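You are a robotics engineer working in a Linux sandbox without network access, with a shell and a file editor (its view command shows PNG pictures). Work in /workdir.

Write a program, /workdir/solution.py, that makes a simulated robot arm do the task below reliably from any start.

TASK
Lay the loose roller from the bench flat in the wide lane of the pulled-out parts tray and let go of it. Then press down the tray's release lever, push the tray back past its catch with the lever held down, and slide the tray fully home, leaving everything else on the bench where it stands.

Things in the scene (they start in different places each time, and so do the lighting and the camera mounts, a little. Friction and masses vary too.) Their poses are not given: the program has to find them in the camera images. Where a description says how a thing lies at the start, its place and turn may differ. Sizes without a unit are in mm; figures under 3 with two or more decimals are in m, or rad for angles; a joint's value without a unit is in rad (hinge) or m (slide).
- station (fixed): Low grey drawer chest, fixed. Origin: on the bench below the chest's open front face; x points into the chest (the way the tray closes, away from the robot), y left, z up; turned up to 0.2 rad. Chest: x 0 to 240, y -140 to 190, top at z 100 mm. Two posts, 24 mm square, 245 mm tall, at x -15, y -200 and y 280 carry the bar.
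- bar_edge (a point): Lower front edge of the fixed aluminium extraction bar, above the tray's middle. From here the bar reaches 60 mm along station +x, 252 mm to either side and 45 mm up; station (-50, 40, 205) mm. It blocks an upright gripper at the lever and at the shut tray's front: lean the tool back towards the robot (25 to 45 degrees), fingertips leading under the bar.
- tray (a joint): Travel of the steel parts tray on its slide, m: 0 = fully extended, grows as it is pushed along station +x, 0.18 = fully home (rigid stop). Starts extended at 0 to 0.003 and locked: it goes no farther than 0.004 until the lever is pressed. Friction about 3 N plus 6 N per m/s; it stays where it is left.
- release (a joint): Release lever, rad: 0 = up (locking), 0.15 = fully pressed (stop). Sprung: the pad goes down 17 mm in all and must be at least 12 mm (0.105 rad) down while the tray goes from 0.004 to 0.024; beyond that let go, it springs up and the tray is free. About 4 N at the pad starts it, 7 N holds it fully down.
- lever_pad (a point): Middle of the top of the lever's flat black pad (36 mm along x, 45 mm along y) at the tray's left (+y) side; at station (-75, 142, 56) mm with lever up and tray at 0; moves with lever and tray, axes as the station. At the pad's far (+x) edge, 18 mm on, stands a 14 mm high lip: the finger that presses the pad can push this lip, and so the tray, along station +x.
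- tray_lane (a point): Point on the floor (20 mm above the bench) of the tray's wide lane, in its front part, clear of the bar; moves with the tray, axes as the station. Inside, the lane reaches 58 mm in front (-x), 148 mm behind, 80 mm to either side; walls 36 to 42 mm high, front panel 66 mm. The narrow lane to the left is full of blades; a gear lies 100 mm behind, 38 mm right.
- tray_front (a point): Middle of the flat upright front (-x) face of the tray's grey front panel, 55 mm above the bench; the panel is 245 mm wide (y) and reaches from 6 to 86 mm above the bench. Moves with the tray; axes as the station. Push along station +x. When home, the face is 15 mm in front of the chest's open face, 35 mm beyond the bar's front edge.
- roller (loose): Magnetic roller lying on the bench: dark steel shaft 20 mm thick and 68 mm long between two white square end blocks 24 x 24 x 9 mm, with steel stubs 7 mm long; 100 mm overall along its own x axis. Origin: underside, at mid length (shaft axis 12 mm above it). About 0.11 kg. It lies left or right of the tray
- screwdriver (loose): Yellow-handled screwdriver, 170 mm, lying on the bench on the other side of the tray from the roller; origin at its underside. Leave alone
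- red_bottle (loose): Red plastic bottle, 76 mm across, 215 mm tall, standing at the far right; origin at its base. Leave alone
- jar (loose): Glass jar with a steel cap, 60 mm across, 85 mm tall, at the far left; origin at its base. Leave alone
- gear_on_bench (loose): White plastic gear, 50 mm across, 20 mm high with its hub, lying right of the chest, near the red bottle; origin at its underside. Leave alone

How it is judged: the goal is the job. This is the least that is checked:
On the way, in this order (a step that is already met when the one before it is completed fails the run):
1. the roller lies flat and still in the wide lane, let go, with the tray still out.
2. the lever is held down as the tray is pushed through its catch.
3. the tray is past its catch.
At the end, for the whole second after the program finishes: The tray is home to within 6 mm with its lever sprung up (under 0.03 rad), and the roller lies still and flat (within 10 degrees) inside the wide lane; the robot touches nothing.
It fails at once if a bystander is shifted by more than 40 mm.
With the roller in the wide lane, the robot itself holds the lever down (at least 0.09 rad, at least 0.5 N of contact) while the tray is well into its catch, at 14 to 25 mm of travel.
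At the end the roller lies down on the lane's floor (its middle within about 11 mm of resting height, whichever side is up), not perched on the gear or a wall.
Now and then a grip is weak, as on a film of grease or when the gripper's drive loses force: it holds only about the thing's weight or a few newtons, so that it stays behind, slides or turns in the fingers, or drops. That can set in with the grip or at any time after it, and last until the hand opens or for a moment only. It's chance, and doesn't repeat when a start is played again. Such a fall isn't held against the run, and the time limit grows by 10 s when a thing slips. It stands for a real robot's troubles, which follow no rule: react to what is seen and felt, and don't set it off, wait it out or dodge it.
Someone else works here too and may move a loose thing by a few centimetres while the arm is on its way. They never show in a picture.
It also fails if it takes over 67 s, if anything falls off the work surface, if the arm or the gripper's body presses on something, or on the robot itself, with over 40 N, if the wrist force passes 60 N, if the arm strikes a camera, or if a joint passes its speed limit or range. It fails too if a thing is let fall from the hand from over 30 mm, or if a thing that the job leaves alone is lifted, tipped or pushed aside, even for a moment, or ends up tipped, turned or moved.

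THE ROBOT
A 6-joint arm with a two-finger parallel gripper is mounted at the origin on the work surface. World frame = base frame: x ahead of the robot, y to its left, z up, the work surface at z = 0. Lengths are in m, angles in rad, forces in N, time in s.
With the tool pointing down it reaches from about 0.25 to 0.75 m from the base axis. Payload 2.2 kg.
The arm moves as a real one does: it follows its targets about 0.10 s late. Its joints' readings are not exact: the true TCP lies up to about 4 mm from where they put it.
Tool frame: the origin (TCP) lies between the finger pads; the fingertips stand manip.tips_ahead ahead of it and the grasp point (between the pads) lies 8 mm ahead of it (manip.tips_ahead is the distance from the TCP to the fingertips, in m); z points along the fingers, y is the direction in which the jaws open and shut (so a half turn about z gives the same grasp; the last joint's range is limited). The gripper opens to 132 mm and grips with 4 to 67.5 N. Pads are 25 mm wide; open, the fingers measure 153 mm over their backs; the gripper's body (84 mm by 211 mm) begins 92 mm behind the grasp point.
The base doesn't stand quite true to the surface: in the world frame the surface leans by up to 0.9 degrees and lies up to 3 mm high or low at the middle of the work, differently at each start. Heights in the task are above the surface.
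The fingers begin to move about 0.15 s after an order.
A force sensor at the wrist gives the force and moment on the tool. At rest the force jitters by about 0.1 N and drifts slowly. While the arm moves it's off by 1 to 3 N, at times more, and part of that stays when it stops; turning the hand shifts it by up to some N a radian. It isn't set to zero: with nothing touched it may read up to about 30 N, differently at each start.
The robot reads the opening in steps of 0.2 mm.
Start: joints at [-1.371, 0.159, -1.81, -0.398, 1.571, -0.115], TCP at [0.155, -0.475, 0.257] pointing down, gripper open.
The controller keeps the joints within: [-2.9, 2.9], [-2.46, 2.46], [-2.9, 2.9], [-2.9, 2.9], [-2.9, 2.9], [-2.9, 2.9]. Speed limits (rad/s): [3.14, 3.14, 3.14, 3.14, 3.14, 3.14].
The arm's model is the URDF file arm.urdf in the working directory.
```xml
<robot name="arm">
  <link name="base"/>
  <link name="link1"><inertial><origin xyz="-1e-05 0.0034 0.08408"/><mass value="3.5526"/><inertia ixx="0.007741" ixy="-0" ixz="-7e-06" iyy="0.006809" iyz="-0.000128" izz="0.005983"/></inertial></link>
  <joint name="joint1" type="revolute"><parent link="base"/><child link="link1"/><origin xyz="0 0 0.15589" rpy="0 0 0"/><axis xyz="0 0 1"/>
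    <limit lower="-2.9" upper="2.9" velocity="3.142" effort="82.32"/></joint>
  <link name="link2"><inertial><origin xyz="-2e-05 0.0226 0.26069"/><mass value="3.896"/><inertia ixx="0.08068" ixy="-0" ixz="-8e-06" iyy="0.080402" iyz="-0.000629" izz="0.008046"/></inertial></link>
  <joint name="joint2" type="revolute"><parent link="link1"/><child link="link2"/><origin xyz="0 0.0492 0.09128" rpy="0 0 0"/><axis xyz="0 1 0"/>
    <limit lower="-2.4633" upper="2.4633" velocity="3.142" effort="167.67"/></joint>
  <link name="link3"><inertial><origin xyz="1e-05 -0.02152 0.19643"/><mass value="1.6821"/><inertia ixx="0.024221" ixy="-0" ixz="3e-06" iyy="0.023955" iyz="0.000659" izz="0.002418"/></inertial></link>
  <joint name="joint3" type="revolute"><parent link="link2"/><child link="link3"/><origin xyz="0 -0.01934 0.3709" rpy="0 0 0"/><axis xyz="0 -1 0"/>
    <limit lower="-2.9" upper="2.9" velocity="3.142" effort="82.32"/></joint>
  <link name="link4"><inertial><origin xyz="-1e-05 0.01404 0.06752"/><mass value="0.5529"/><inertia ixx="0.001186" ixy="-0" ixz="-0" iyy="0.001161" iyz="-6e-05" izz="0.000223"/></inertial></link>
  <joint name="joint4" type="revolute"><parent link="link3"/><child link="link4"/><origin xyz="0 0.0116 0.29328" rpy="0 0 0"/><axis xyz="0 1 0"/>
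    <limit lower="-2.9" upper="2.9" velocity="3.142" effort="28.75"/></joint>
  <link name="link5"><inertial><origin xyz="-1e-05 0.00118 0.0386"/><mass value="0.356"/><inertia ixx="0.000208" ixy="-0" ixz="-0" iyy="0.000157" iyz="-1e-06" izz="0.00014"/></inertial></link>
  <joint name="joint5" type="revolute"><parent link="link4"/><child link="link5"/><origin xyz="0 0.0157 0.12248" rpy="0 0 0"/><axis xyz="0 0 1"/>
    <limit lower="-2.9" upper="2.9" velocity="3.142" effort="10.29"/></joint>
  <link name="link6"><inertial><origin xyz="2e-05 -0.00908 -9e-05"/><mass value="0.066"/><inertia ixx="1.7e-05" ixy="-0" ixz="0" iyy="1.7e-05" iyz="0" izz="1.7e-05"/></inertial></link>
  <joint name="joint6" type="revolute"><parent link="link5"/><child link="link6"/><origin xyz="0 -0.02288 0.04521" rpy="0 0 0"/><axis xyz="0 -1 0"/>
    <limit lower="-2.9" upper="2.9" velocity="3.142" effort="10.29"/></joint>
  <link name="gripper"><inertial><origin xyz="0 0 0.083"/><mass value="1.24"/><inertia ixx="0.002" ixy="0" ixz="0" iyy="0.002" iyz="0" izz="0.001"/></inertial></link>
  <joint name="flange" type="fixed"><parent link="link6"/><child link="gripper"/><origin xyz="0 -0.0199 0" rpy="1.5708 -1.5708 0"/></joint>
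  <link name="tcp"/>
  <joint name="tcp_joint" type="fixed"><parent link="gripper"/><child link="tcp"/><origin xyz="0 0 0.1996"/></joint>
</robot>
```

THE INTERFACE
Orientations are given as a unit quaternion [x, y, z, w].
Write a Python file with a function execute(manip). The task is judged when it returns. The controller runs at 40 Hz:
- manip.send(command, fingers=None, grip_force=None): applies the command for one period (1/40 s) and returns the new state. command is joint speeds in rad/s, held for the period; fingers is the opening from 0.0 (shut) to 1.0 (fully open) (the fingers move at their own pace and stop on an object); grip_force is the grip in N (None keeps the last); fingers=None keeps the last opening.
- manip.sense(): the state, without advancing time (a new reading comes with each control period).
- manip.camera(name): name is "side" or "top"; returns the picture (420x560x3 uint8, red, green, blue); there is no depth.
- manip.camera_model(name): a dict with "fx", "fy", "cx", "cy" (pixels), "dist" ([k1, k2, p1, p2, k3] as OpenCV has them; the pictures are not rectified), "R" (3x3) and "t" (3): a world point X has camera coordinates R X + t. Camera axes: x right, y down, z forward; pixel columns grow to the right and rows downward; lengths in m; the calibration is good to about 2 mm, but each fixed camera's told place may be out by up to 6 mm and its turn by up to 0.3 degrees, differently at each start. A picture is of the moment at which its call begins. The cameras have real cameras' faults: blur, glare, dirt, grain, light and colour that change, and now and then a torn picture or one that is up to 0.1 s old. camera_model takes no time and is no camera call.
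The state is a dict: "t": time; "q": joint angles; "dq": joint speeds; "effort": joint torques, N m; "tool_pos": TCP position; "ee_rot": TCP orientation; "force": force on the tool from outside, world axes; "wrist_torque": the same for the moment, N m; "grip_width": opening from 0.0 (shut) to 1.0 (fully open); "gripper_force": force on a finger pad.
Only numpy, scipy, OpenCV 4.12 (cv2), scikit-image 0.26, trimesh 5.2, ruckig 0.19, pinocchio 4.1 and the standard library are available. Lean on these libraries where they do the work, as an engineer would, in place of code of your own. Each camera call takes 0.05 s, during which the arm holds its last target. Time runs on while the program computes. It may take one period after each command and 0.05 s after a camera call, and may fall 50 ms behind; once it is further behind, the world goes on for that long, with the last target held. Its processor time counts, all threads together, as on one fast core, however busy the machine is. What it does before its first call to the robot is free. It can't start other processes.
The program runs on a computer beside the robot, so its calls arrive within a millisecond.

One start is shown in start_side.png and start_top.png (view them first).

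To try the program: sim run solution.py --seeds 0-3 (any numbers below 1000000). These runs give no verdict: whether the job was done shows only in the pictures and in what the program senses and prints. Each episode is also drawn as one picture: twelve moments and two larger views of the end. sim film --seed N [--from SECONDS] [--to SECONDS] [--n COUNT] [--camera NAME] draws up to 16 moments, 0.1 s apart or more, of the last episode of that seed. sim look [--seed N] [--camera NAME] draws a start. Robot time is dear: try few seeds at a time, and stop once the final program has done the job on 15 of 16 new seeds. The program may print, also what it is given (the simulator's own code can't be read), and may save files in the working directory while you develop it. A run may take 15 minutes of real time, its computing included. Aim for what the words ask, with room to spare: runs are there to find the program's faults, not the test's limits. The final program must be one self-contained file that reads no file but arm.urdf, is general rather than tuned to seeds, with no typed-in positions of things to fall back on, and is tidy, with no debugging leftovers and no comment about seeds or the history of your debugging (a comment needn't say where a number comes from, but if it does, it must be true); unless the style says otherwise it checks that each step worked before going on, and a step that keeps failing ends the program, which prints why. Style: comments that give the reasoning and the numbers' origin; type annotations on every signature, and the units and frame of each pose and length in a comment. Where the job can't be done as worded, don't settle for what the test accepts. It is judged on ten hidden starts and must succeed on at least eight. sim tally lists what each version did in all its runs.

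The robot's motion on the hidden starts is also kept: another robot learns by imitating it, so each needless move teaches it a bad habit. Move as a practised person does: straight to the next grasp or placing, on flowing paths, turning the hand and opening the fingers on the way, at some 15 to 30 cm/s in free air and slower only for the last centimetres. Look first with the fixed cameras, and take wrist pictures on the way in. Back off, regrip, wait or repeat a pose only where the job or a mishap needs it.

View /workdir/start_side.png

View /workdir/start_top.png

```bash
cd /workdir; ls -la; cat arm.urdf | head -60; sim --help; sim run --help; sim look --help; sim film --help; nproc
```

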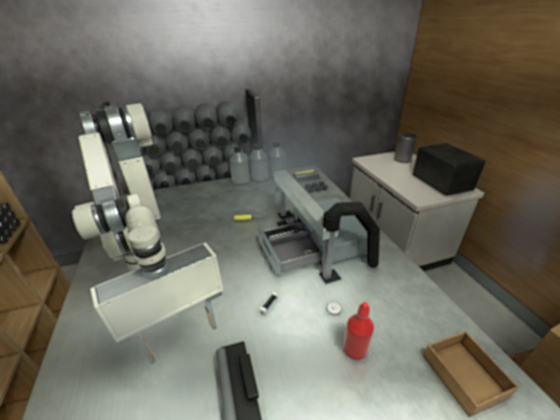

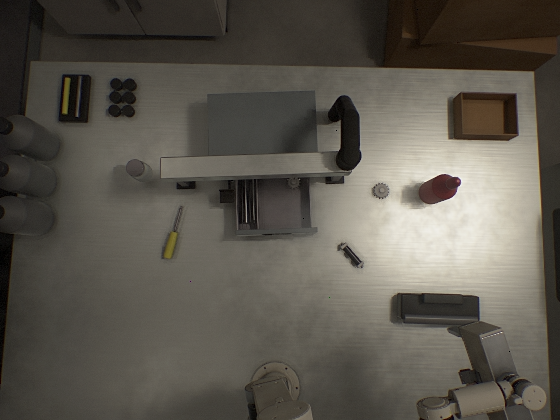

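```text
total 592
drwxr-xr-x  3 agent agent   4096 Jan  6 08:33 .
drwxr-xr-x 23 root  root    4096 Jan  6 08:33 ..
-rw-r--r--  1 agent agent   3021 Jan  1  1970 arm.urdf
drwxr-xr-x  2 agent agent   4096 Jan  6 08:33 pics
-rw-r--r--  1 agent agent 296132 Jan  1  1970 start_side.png
-rw-r--r--  1 agent agent 290568 Jan  1  1970 start_top.png
<robot name="arm">
  <link name="base"/>
  <link name="link1"><inertial><origin xyz="-1e-05 0.0034 0.08408"/><mass value="3.5526"/><inertia ixx="0.007741" ixy="-0" ixz="-7e-06" iyy="0.006809" iyz="-0.000128" izz="0.005983"/></inertial></link>
  <joint name="joint1" type="revolute"><parent link="base"/><child link="link1"/><origin xyz="0 0 0.15589" rpy="0 0 0"/><axis xyz="0 0 1"/>
    <limit lower="-2.9" upper="2.9" velocity="3.142" effort="82.32"/></joint>
  <link name="link2"><inertial><origin xyz="-2e-05 0.0226 0.26069"/><mass value="3.896"/><inertia ixx="0.08068" ixy="-0" ixz="-8e-06" iyy="0.080402" iyz="-0.000629" izz="0.008046"/></inertial></link>
  <joint name="joint2" type="revolute"><parent link="link1"/><child link="link2"/><origin xyz="0 0.0492 0.09128" rpy="0 0 0"/><axis xyz="0 1 0"/>
    <limit lower="-2.4633" upper="2.4633" velocity="3.142" effort="167.67"/></joint>
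  <link name="link3"><inertial><origin xyz="1e-05 -0.02152 0.19643"/><mass value="1.6821"/><inertia ixx="0.024221" ixy="-0" ixz="3e-06" iyy="0.023955" iyz="0.000659" izz="0.002418"/></inertial></link>
  <joint name="joint3" type="revolute"><parent link="link2"/><child link="link3"/><origin xyz="0 -0.01934 0.3709" rpy="0 0 0"/><axis xyz="0 -1 0"/>
    <limit lower="-2.9" upper="2.9" velocity="3.142" effort="82.32"/></joint>
  <link name="link4"><inertial><origin xyz="-1e-05 0.01404 0.06752"/><mass value="0.5529"/><inertia ixx="0.001186" ixy="-0" ixz="-0" iyy="0.001161" iyz="-6e-05" izz="0.000223"/></inertial></link>
  <joint name="joint4" type="revolute"><parent link="link3"/><child link="link4"/><origin xyz="0 0.0116 0.29328" rpy="0 0 0"/><axis xyz="0 1 0"/>
    <limit lower="-2.9" upper="2.9" velocity="3.142" effort="28.75"/></joint>
  <link name="link5"><inertial><origin xyz="-1e-05 0.00118 0.0386"/><mass value="0.356"/><inertia ixx="0.000208" ixy="-0" ixz="-0" iyy="0.000157" iyz="-1e-06" izz="0.00014"/></inertial></link>
  <joint name="joint5" type="revolute"><parent link="link4"/><child link="link5"/><origin xyz="0 0.0157 0.12248" rpy="0 0 0"/><axis xyz="0 0 1"/>
    <limit lower="-2.9" upper="2.9" velocity="3.142" effort="10.29"/></joint>
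  <link name="link6"><inertial><origin xyz="2e-05 -0.00908 -9e-05"/><mass value="0.066"/><inertia ixx="1.7e-05" ixy="-0" ixz="0" iyy="1.7e-05" iyz="0" izz="1.7e-05"/></inertial></link>
  <joint name="joint6" type="revolute"><parent link="link5"/><child link="link6"/><origin xyz="0 -0.02288 0.04521" rpy="0 0 0"/><axis xyz="0 -1 0"/>
    <limit lower="-2.9" upper="2.9" velocity="3.142" effort="10.29"/></joint>
  <link name="gripper"><inertial><origin xyz="0 0 0.083"/><mass value="1.24"/><inertia ixx="0.002" ixy="0" ixz="0" iyy="0.002" iyz="0" izz="0.001"/></inertial></link>
  <joint name="flange" type="fixed"><parent link="link6"/><child link="gripper"/><origin xyz="0 -0.0199 0" rpy="1.5708 -1.5708 0"/></joint>
  <link name="tcp"/>
  <joint name="tcp_joint" type="fixed"><parent link="gripper"/><child link="tcp"/><origin xyz="0 0 0.1996"/></joint>
</robot>usage: sim [-h] {run,look,film,tally} ...

positional arguments:
  {run,look,film,tally}

options:
  -h, --help            show this help message and exit
usage: sim run [-h] [--seeds SEEDS] [--film] program

positional arguments:
  program

options:
  -h, --help     show this help message and exit
  --seeds SEEDS
  --film
usage: sim look [-h] [--seed SEED] [--camera CAMERA]

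options:
  -h, --help       show this help message and exit
  --seed SEED
  --camera CAMERA
usage: sim film [-h] [--seed SEED] [--from START] [--to STOP] [--n N]
                [--camera CAMERA]

options:
  -h, --help       show this help message and exit
  --seed SEED
  --from START
  --to STOP
  --n N
  --camera CAMERA
4
```

```bash
cd /workdir; mkdir -p data; cat > probe.py <<'E'
import numpy as np, pickle, os, time
def execute(manip):
    d={'s':manip.sense(),'tips':manip.tips_ahead}
    for c in('top','side'):
        d[c+'_m']=manip.camera_model(c)
        d[c]=[manip.camera(c) for _ in range(3)]
    n=len(os.listdir('data'))
    pickle.dump(d,open(f'data/p{n:02d}.pkl','wb'))
    print(n, d['s'],d['tips'],d['top_m'],d['side_m'],[a for a in dir(manip) if a[0]!='_'])
E
time sim run probe.py --seeds 0-1; ls -la data pics; sim tally
```

```text
seed 0: ran (1.6 s)
  peaks (forces smoothed over 0.04 s; joint_speed as a share of its limit): {'wrist_N': 0.02, 'joint_speed': 0.0}
  printed:
    0 {'t': 0.0, 'q': array([-1.37059863,  0.15944998, -1.81064217, -0.39713373,  1.57080217,
           -0.11460685]), 'dq': array([ 0.00029096, -0.00052913, -0.00032647, -0.0015894 , -0.00146968,
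           -0.00056403]), 'effort': array([-4.57746709e-02, -1.54313745e+01,  1.17989965e+01, -2.99312358e+00,
           -5.64490296e-03,  3.23765462e-03]), 'tool_pos': array([ 0.15470842, -0.47498536,  0.25660468]), 'ee_rot': array([ 8.09206122e-01, -5.87523857e-01, -7.94443879e-04, -7.33167941e-04]), 'force': array([  8.90996372,  17.26277407, -28.9239375 ]), 'wrist_torque': array([ 0.57283235, -0.02872983,  0.16046837]), 'gripper_force': 0.0, 'grip_width': 1.0006044122091267} 0.019 {'fx': 405.74333333333334, 'fy': 405.88916666666665, 'cx': 281.18, 'cy': 209.58166666666665, 'dist': array([ 8.700e-03, -5.664e-02, -3.500e-04,  8.000e-05,  3.764e-02]), 'R': array([[ 0.01105054, -0.99990179, -0.00861967],
           [-0.99367676, -0.0100177 , -0.11183082],
           [ 0.11173349,  0.00980095, -0.99368988]]), 't': array([-0.00688909,  0.54915414,  1.2353953 ])} {'fx': 290.75, 'fy': 290.75, 'cx': 285.0, 'cy': 228.0, 'dist': array([-0.0284,  0.    ,  0.    ,  0.    ,  0.    ]), 'R': array([[ 0.9575182 , -0.28797577, -0.01512783],
           [-0.17878487, -0.55166243, -0.81468063],
           [ 0.22626283,  0.78277616, -0.57971253]]), 't': array([-0.51441485,  0.20704637,  1.11951605])} ['PlanningError', 'camera', 'camera_model', 'send', 'sense', 'tips_ahead']
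seed 1: ran (1.6 s)
  peaks (forces smoothed over 0.04 s; joint_speed as a share of its limit): {'wrist_N': 0.17, 'joint_speed': 0.0}
  printed:
    1 {'t': 0.0, 'q': array([-1.37061431,  0.15945799, -1.81060051, -0.39713357,  1.57079257,
           -0.11459811]), 'dq': array([-4.57071129e-04,  5.63341239e-05, -2.34020415e-04, -2.47874006e-04,
            1.55787071e-03,  1.08075229e-03]), 'effort': array([ 1.99705092e-01, -1.55600499e+01,  1.64208799e+01, -2.98521593e+00,
            2.41010849e-02,  7.85286205e-03]), 'tool_pos': array([ 0.15470165, -0.47500285,  0.2566189 ]), 'ee_rot': array([ 8.09198966e-01, -5.87533745e-01, -7.85352277e-04, -7.18312169e-04]), 'force': array([  2.60879017, -16.35883979,  -7.45577711]), 'wrist_torque': array([ 0.0489722 , -0.00411596,  0.04246832]), 'gripper_force': 0.0, 'grip_width': 1.0006044122091267} 0.019 {'fx': 405.74333333333334, 'fy': 405.88916666666665, 'cx': 281.18, 'cy': 209.58166666666665, 'dist': array([ 8.700e-03, -5.664e-02, -3.500e-04,  8.000e-05,  3.764e-02]), 'R': array([[ 0.01459055, -0.99954509,  0.0263957 ],
           [-0.99452827, -0.01723826, -0.10303577],
           [ 0.10344391, -0.02474793, -0.99432736]]), 't': array([-0.0207012 ,  0.55133391,  1.21917097])} {'fx': 290.75, 'fy': 290.75, 'cx': 285.0, 'cy': 228.0, 'dist': array([-0.0284,  0.    ,  0.    ,  0.    ,  0.    ]), 'R': array([[ 0.96787039, -0.2507782 , -0.01836323],
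           [-0.16013664, -0.55844141, -0.81394069],
           [ 0.19386379,  0.79072972, -0.58065768]]), 't': array([-0.50499918,  0.20555367,  1.12997099])} ['PlanningError', 'camera', 'camera_model', 'send', 'sense', 'tips_ahead']
2 run
data:
total 8288
drwxr-xr-x 2 agent agent    4096 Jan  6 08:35 .
drwxr-xr-x 4 agent agent    4096 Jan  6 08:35 ..
-rw-r--r-- 1 agent agent 4235270 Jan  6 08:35 p00.pkl
-rw-r--r-- 1 agent agent 4235270 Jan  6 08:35 p01.pkl

pics:
total 8
drwxr-xr-x 2 agent agent 4096 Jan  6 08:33 .
drwxr-xr-x 4 agent agent 4096 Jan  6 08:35 ..
version 1, probe.py: 2 runs, on seeds 0-1; peak wrist force 0 N, highest fall 0 mm, largest shift of a thing to be left alone 0 mm
The program as it stands hasn't run.

real	0m7.379s
user	0m0.045s
sys	0m0.011s
```

```bash
cd /workdir; sim run probe.py --seeds 2-13 | grep seed; cat > v.py <<'E'
import pickle,cv2,numpy as np,glob
fs=sorted(glob.glob('data/p*.pkl'))
D=[pickle.load(open(f,'rb')) for f in fs]
for cam,box in(('top',(130,70,430,310)),('side',(190,140,420,340))):
  for k in range(0,12,6):
    ims=[]
    for d in D[k:k+6]:
        im=d[cam][0][box[1]:box[3],box[0]:box[2]]
        s=640/im.shape[1]
        ims.append(cv2.resize(im,None,fx=s,fy=s,interpolation=cv2.INTER_CUBIC))
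    cv2.imwrite(f'/tmp/{cam}{k}.png',np.vstack([np.hstack(ims[:3]),np.hstack(ims[3:])])[...,::-1])
E
python3 v.py
```

View /tmp/top0.png

View /tmp/side0.png

View /tmp/top6.png

```text
seed 2: ran (1.6 s)
seed 3: ran (1.6 s)
seed 4: ran (1.6 s)
seed 5: ran (1.6 s)
seed 6: ran (1.6 s)
seed 7: ran (1.6 s)
seed 8: ran (1.6 s)
seed 9: ran (1.6 s)
seed 10: ran (1.6 s)
seed 11: ran (1.6 s)
seed 12: ran (1.6 s)
seed 13: ran (1.6 s)
```

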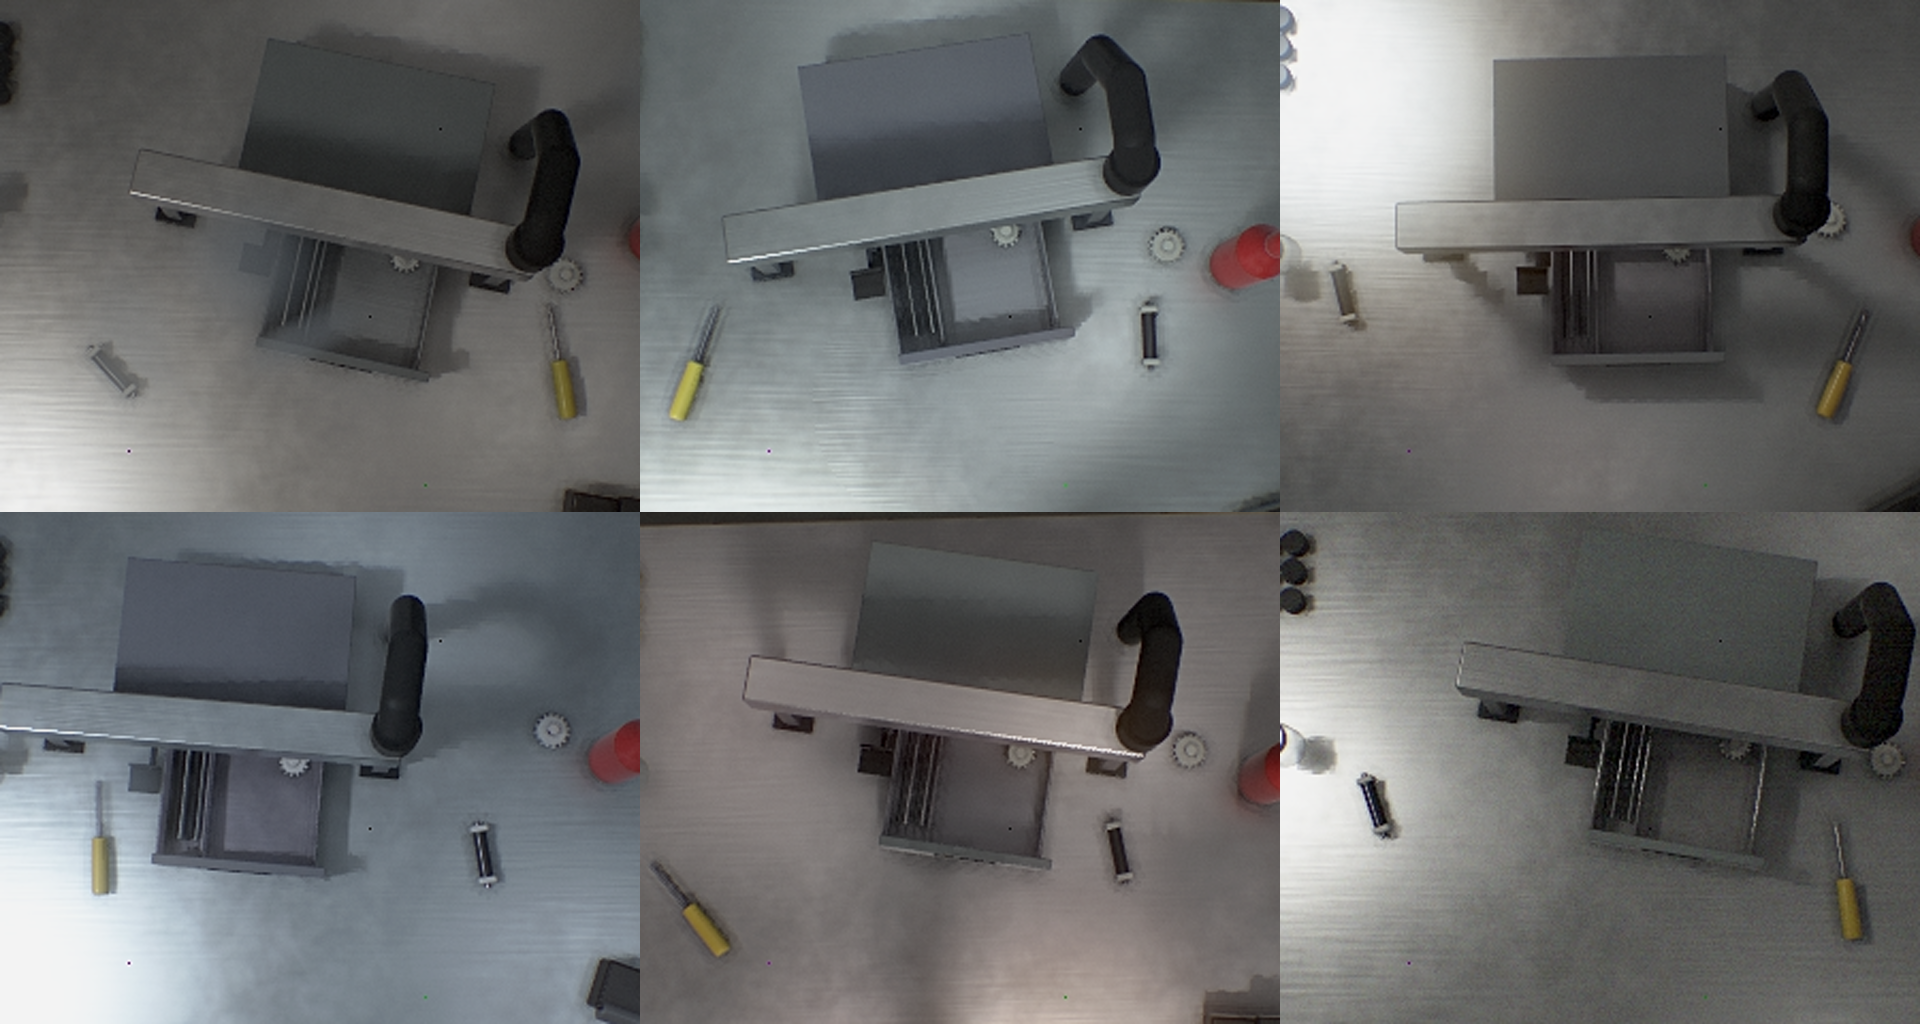

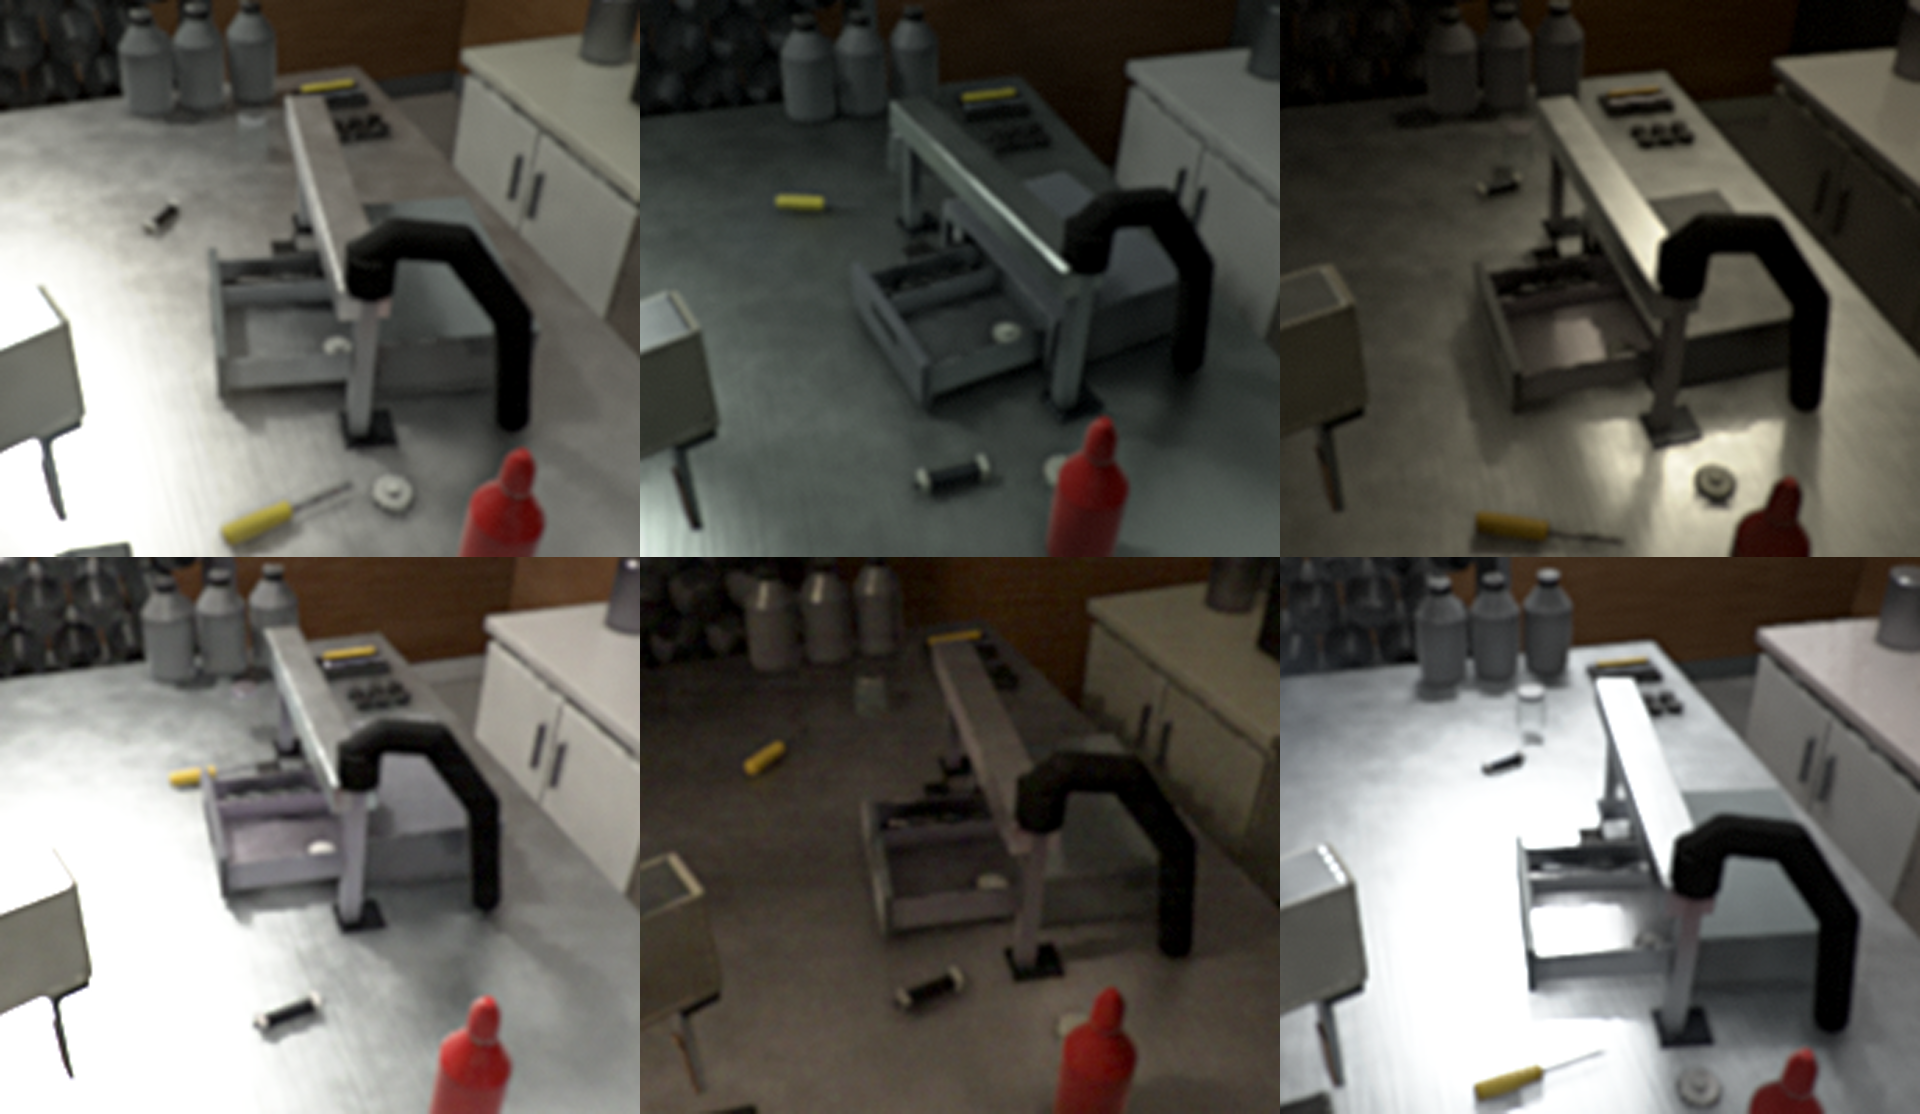

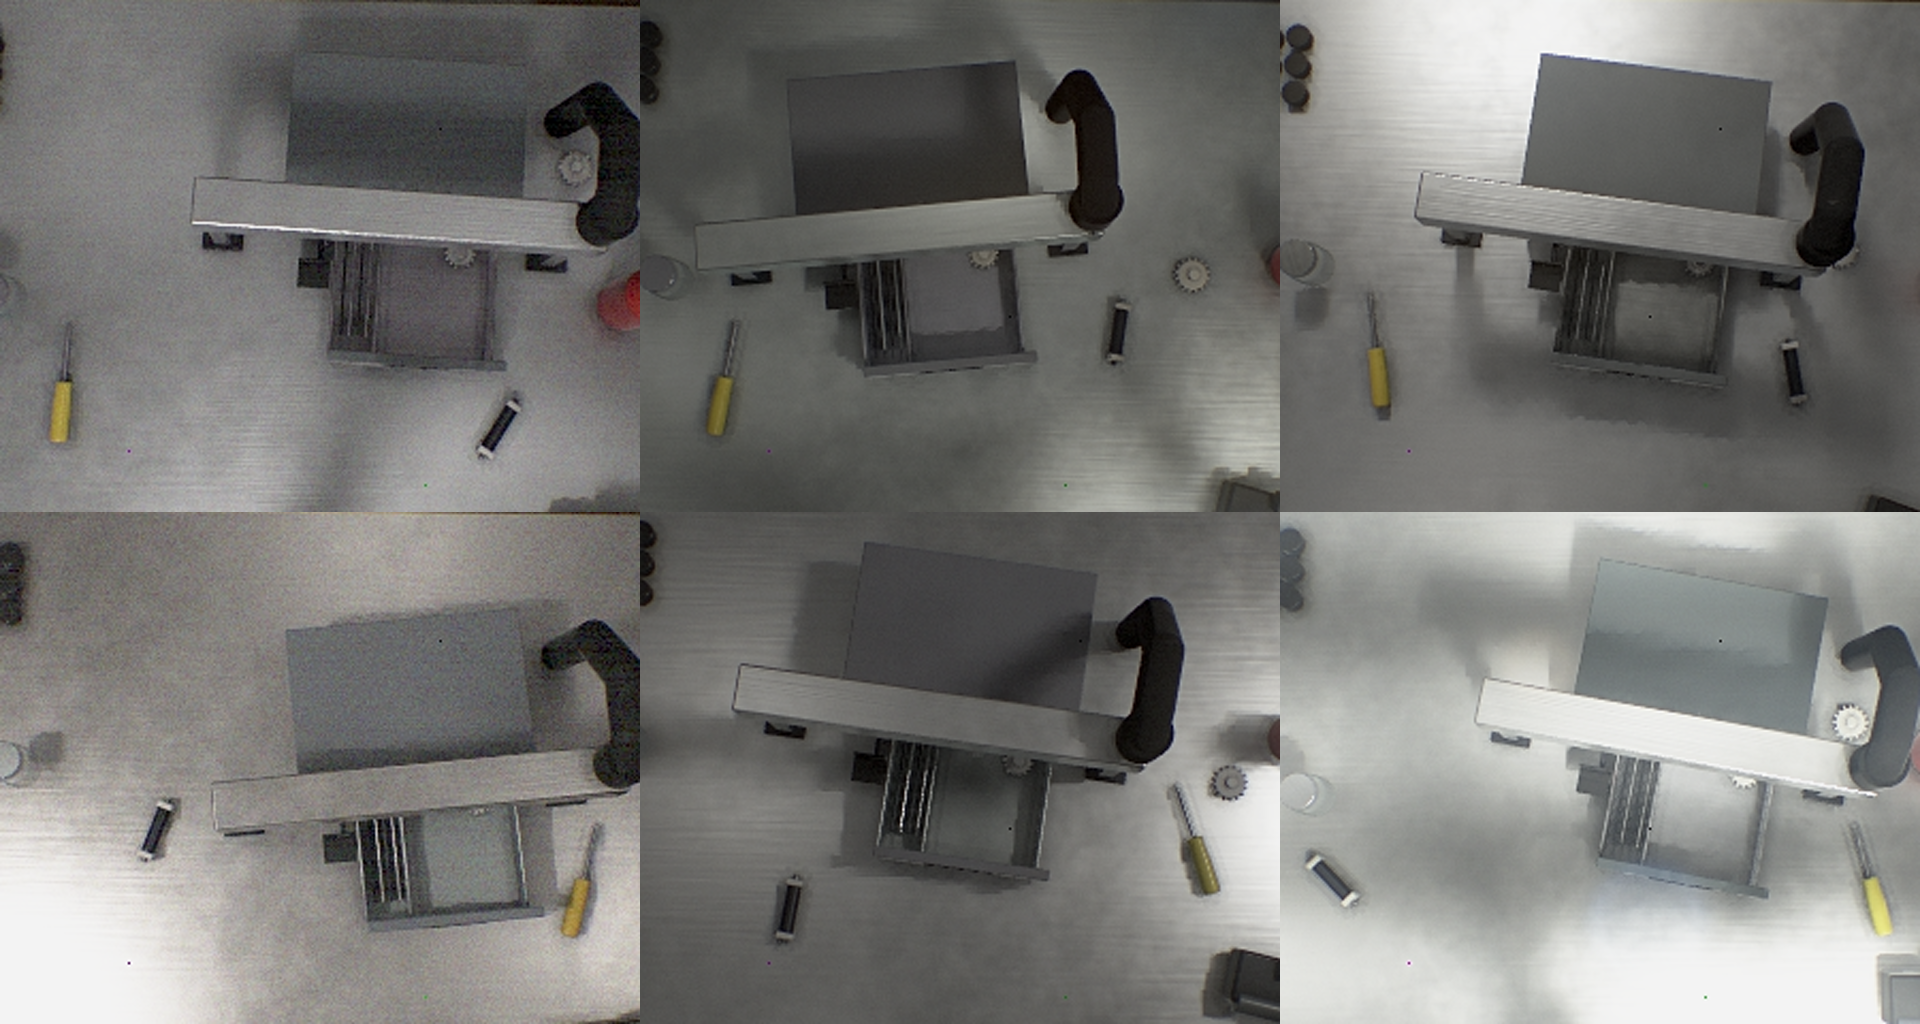

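```bash
cd /workdir; cat > fit0.py <<'E'
import pickle,cv2,numpy as np,glob,time
from scipy import optimize, ndimage
fs=sorted(glob.glob('data/p*.pkl'))
D=[pickle.load(open(f,'rb')) for f in fs]
def proj(m,X):
    c=X@m['R'].T+m['t']; x=c[...,0]/c[...,2]; y=c[...,1]/c[...,2]; k1,k2,p1,p2,k3=m['dist']; r=x*x+y*y
    f=1+r*(k1+r*(k2+r*k3))
    return np.stack([m['fx']*(x*f+2*p1*x*y+p2*(r+2*x*x))+m['cx'],m['fy']*(y*f+p1*(r+2*y*y)+2*p2*x*y)+m['cy']],-1)
def W(p,P):
    c,s=np.cos(p[2]),np.sin(p[2]); 
    return P@np.array([[c,s,0],[-s,c,0],[0,0,1]])+[p[0],p[1],p[3] if len(p)>3 else 0]
def samp(im,uv): 
    uv=uv.astype(np.float32); return cv2.remap(im,uv[...,0],uv[...,1],cv2.INTER_CUBIC,borderMode=cv2.BORDER_REPLICATE)
S=np.array([[[240,-140,100],[240,190,100]],[[80,-140,100],[240,-140,100]],[[80,190,100],[240,190,100]],
 [[10,-150,250],[10,292,250]],[[-50,-150,250],[-50,292,250]],[[-50,292,250],[10,292,250]],[[-195,-122,86],[-195,122,86]]])/1000
def fit(d):
    m=d['top_m']; g=np.log(np.mean(d['top'],0).mean(2).astype(np.float32)+10)
    def sc(g,ps):
        gx=cv2.Sobel(g,cv2.CV_32F,1,0);gy=cv2.Sobel(g,cv2.CV_32F,0,1)
        return np.sqrt(np.abs(gx)),np.sqrt(np.abs(gy))
    P=np.concatenate([np.linspace(a,b,16) for a,b in S]); ax=np.repeat([abs(a[0]-b[0])<1e-6 for a,b in S],16)
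    def score(G,X):
        uv=proj(m,X); return np.where(ax,samp(G[1],uv),samp(G[0],uv)).mean(-1)
    G=sc(cv2.GaussianBlur(g,(0,0),1.2),0)
    xy=np.stack(np.meshgrid(np.arange(.5,.75,.005),np.arange(-.2,.15,.005),[0.]),-1).reshape(-1,1,3)
    best=max(((s:=score(G,W([0,0,a],P)+xy)).max(),*xy[s.argmax(),0,:2],a) for a in np.arange(-.22,.221,.02))
    G=sc(cv2.GaussianBlur(g,(0,0),.7),0)
    p=np.array(best[1:]); r=optimize.minimize(lambda p:-score(G,W(p,P)[None])[0],p,method='Nelder-Mead',options=dict(initial_simplex=np.vstack([p,p+np.diag([.003,.003,.01])])))
    return r.x
if __name__=='__main__':
  ps=[fit(d) for d in D]; pickle.dump(ps,open('ps.pkl','wb'))
  for p,d in zip(ps,D): print(p.round(4), (-d['top_m']['R'].T@d['top_m']['t']).round(3),(-d['side_m']['R'].T@d['side_m']['t']).round(3))
  ims=[]
  for z in(.056,.086):
    X,Y=np.meshgrid(np.arange(.05,-.25,-.0004),np.arange(.33,-.27,-.0004),indexing='ij')
    acc=np.mean([samp(np.mean(d['top'],0).astype(np.float32),proj(d['top_m'],W(p,np.stack([X,Y,X*0+z],-1)))) for p,d in zip(ps,D)],0)
    im=np.clip(acc*1.7,0,255).astype(np.uint8)
    for y in range(-250,330,50):
        u=int((330-y)/.4); cv2.line(im,(u,0),(u,12),(255,0,0)); cv2.line(im,(u,738),(u,750),(255,0,0));cv2.putText(im,str(y),(u,25),0,.5,(255,0,0))
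    for x in range(-200,50,50):
        v=int((50-x)/.4); cv2.line(im,(0,v),(12,v),(255,0,0)); cv2.putText(im,str(x),(14,v),0,.5,(255,0,0))
    for q in([(-75,142)] if z<.06 else []): cv2.rectangle(im,(int((330-q[1]-22.5)/.4),int((50-q[0]-18)/.4)),(int((330-q[1]+22.5)/.4),int((50-q[0]+18)/.4)),(0,255,0))
    ims.append(im)
  cv2.imwrite('/tmp/a.png',np.vstack(ims)[...,::-1])
E
python3 fit0.py
```

View /tmp/a.png

```text
[ 0.6434 -0.0567 -0.1959] [ 0.408 -0.013  1.289] [ 0.276 -0.91   0.81 ]
[ 0.6638 -0.0039  0.1768] [0.423 0.019 1.27 ] [ 0.303 -0.905  0.814]
[ 0.6236 -0.0424  0.0335] [ 0.414 -0.02   1.298] [ 0.282 -0.896  0.798]
[ 0.6454  0.0987 -0.0952] [ 0.411 -0.02   1.299] [ 0.283 -0.917  0.816]
[ 0.6811 -0.0351 -0.1717] [ 0.435 -0.008  1.296] [ 0.276 -0.892  0.816]
[ 0.643  -0.1757 -0.1808] [ 0.401 -0.024  1.268] [ 0.275 -0.904  0.808]
[ 0.6597 -0.1408 -0.0555] [ 4.16e-01 -1.00e-03  1.27e+00] [ 0.286 -0.882  0.804]
[0.6322 0.0424 0.1314] [0.414 0.013 1.303] [ 0.305 -0.885  0.812]
[ 0.6356 -0.048  -0.1064] [ 0.383 -0.018  1.277] [ 0.263 -0.919  0.797]
[ 0.5961 -0.1413  0.1112] [ 4.340e-01 -1.000e-03  1.286e+00] [ 0.277 -0.878  0.82 ]
[ 0.64   -0.0041 -0.1055] [0.402 0.02  1.274] [ 0.286 -0.877  0.834]
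[ 0.6027 -0.1224 -0.1697] [0.411 0.005 1.299] [ 0.288 -0.913  0.82 ]
[ 0.6422  0.0476 -0.1088] [0.442 0.002 1.298] [ 0.307 -0.906  0.819]
[ 0.686  -0.0511 -0.1419] [ 0.416 -0.017  1.292] [ 0.295 -0.885  0.807]
```

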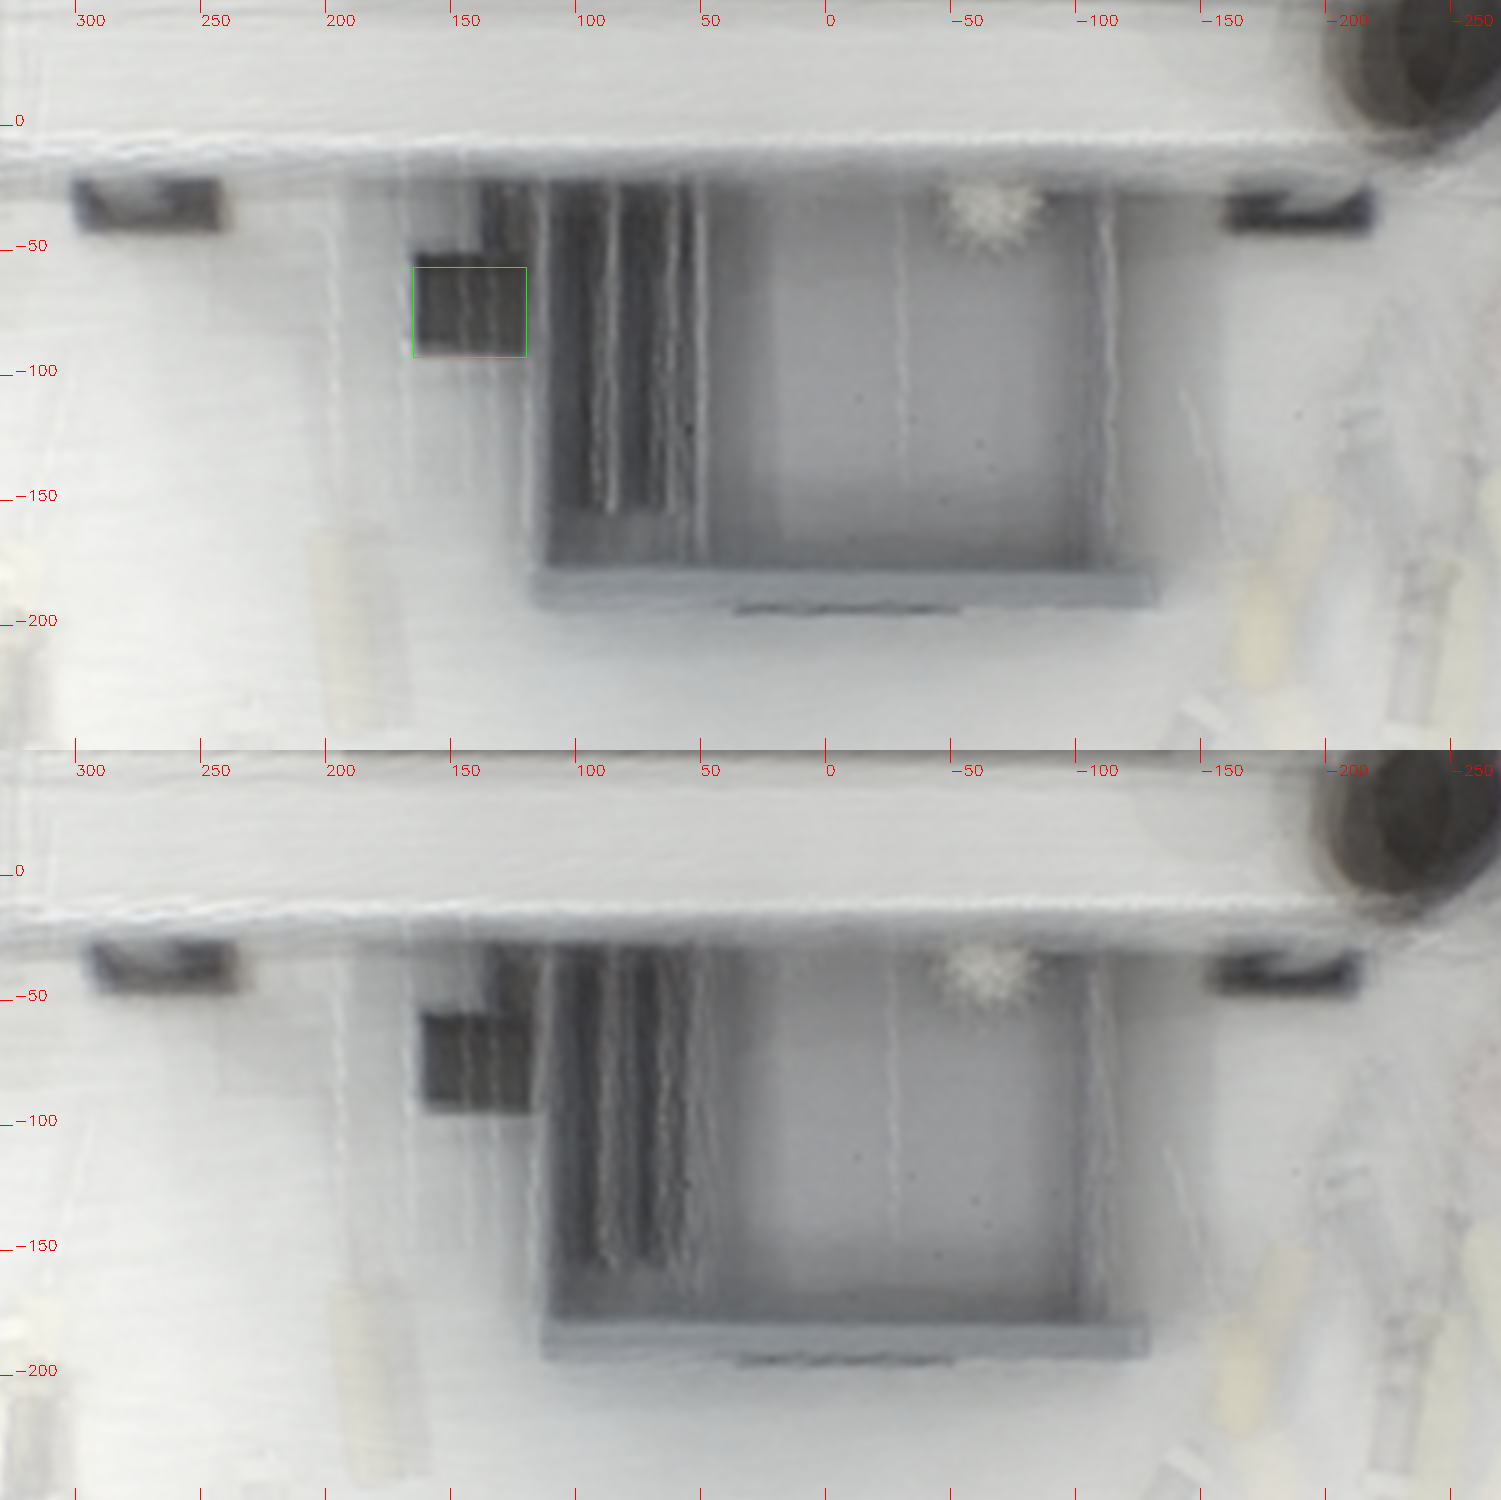

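```bash
cd /workdir; cat > rol0.py <<'E'
from fit0 import *
ps=pickle.load(open('ps.pkl','rb'))
X,Y=np.meshgrid(np.arange(.03,-.36,-.002),np.arange(.55,-.55,-.002),indexing='ij')
ims=[]
for p,d in zip(ps,D):
    r=[samp(d[c][0],proj(d[c+'_m'],W(p,np.stack([X,Y,X*0+.015],-1)))) for c in('top','side')]
    ims.append(np.hstack(r))
cv2.imwrite('/tmp/a.png',np.hstack([np.vstack(ims[:7]),np.vstack(ims[7:14])])[...,::-1])
E
python3 rol0.py
```

View /tmp/a.png

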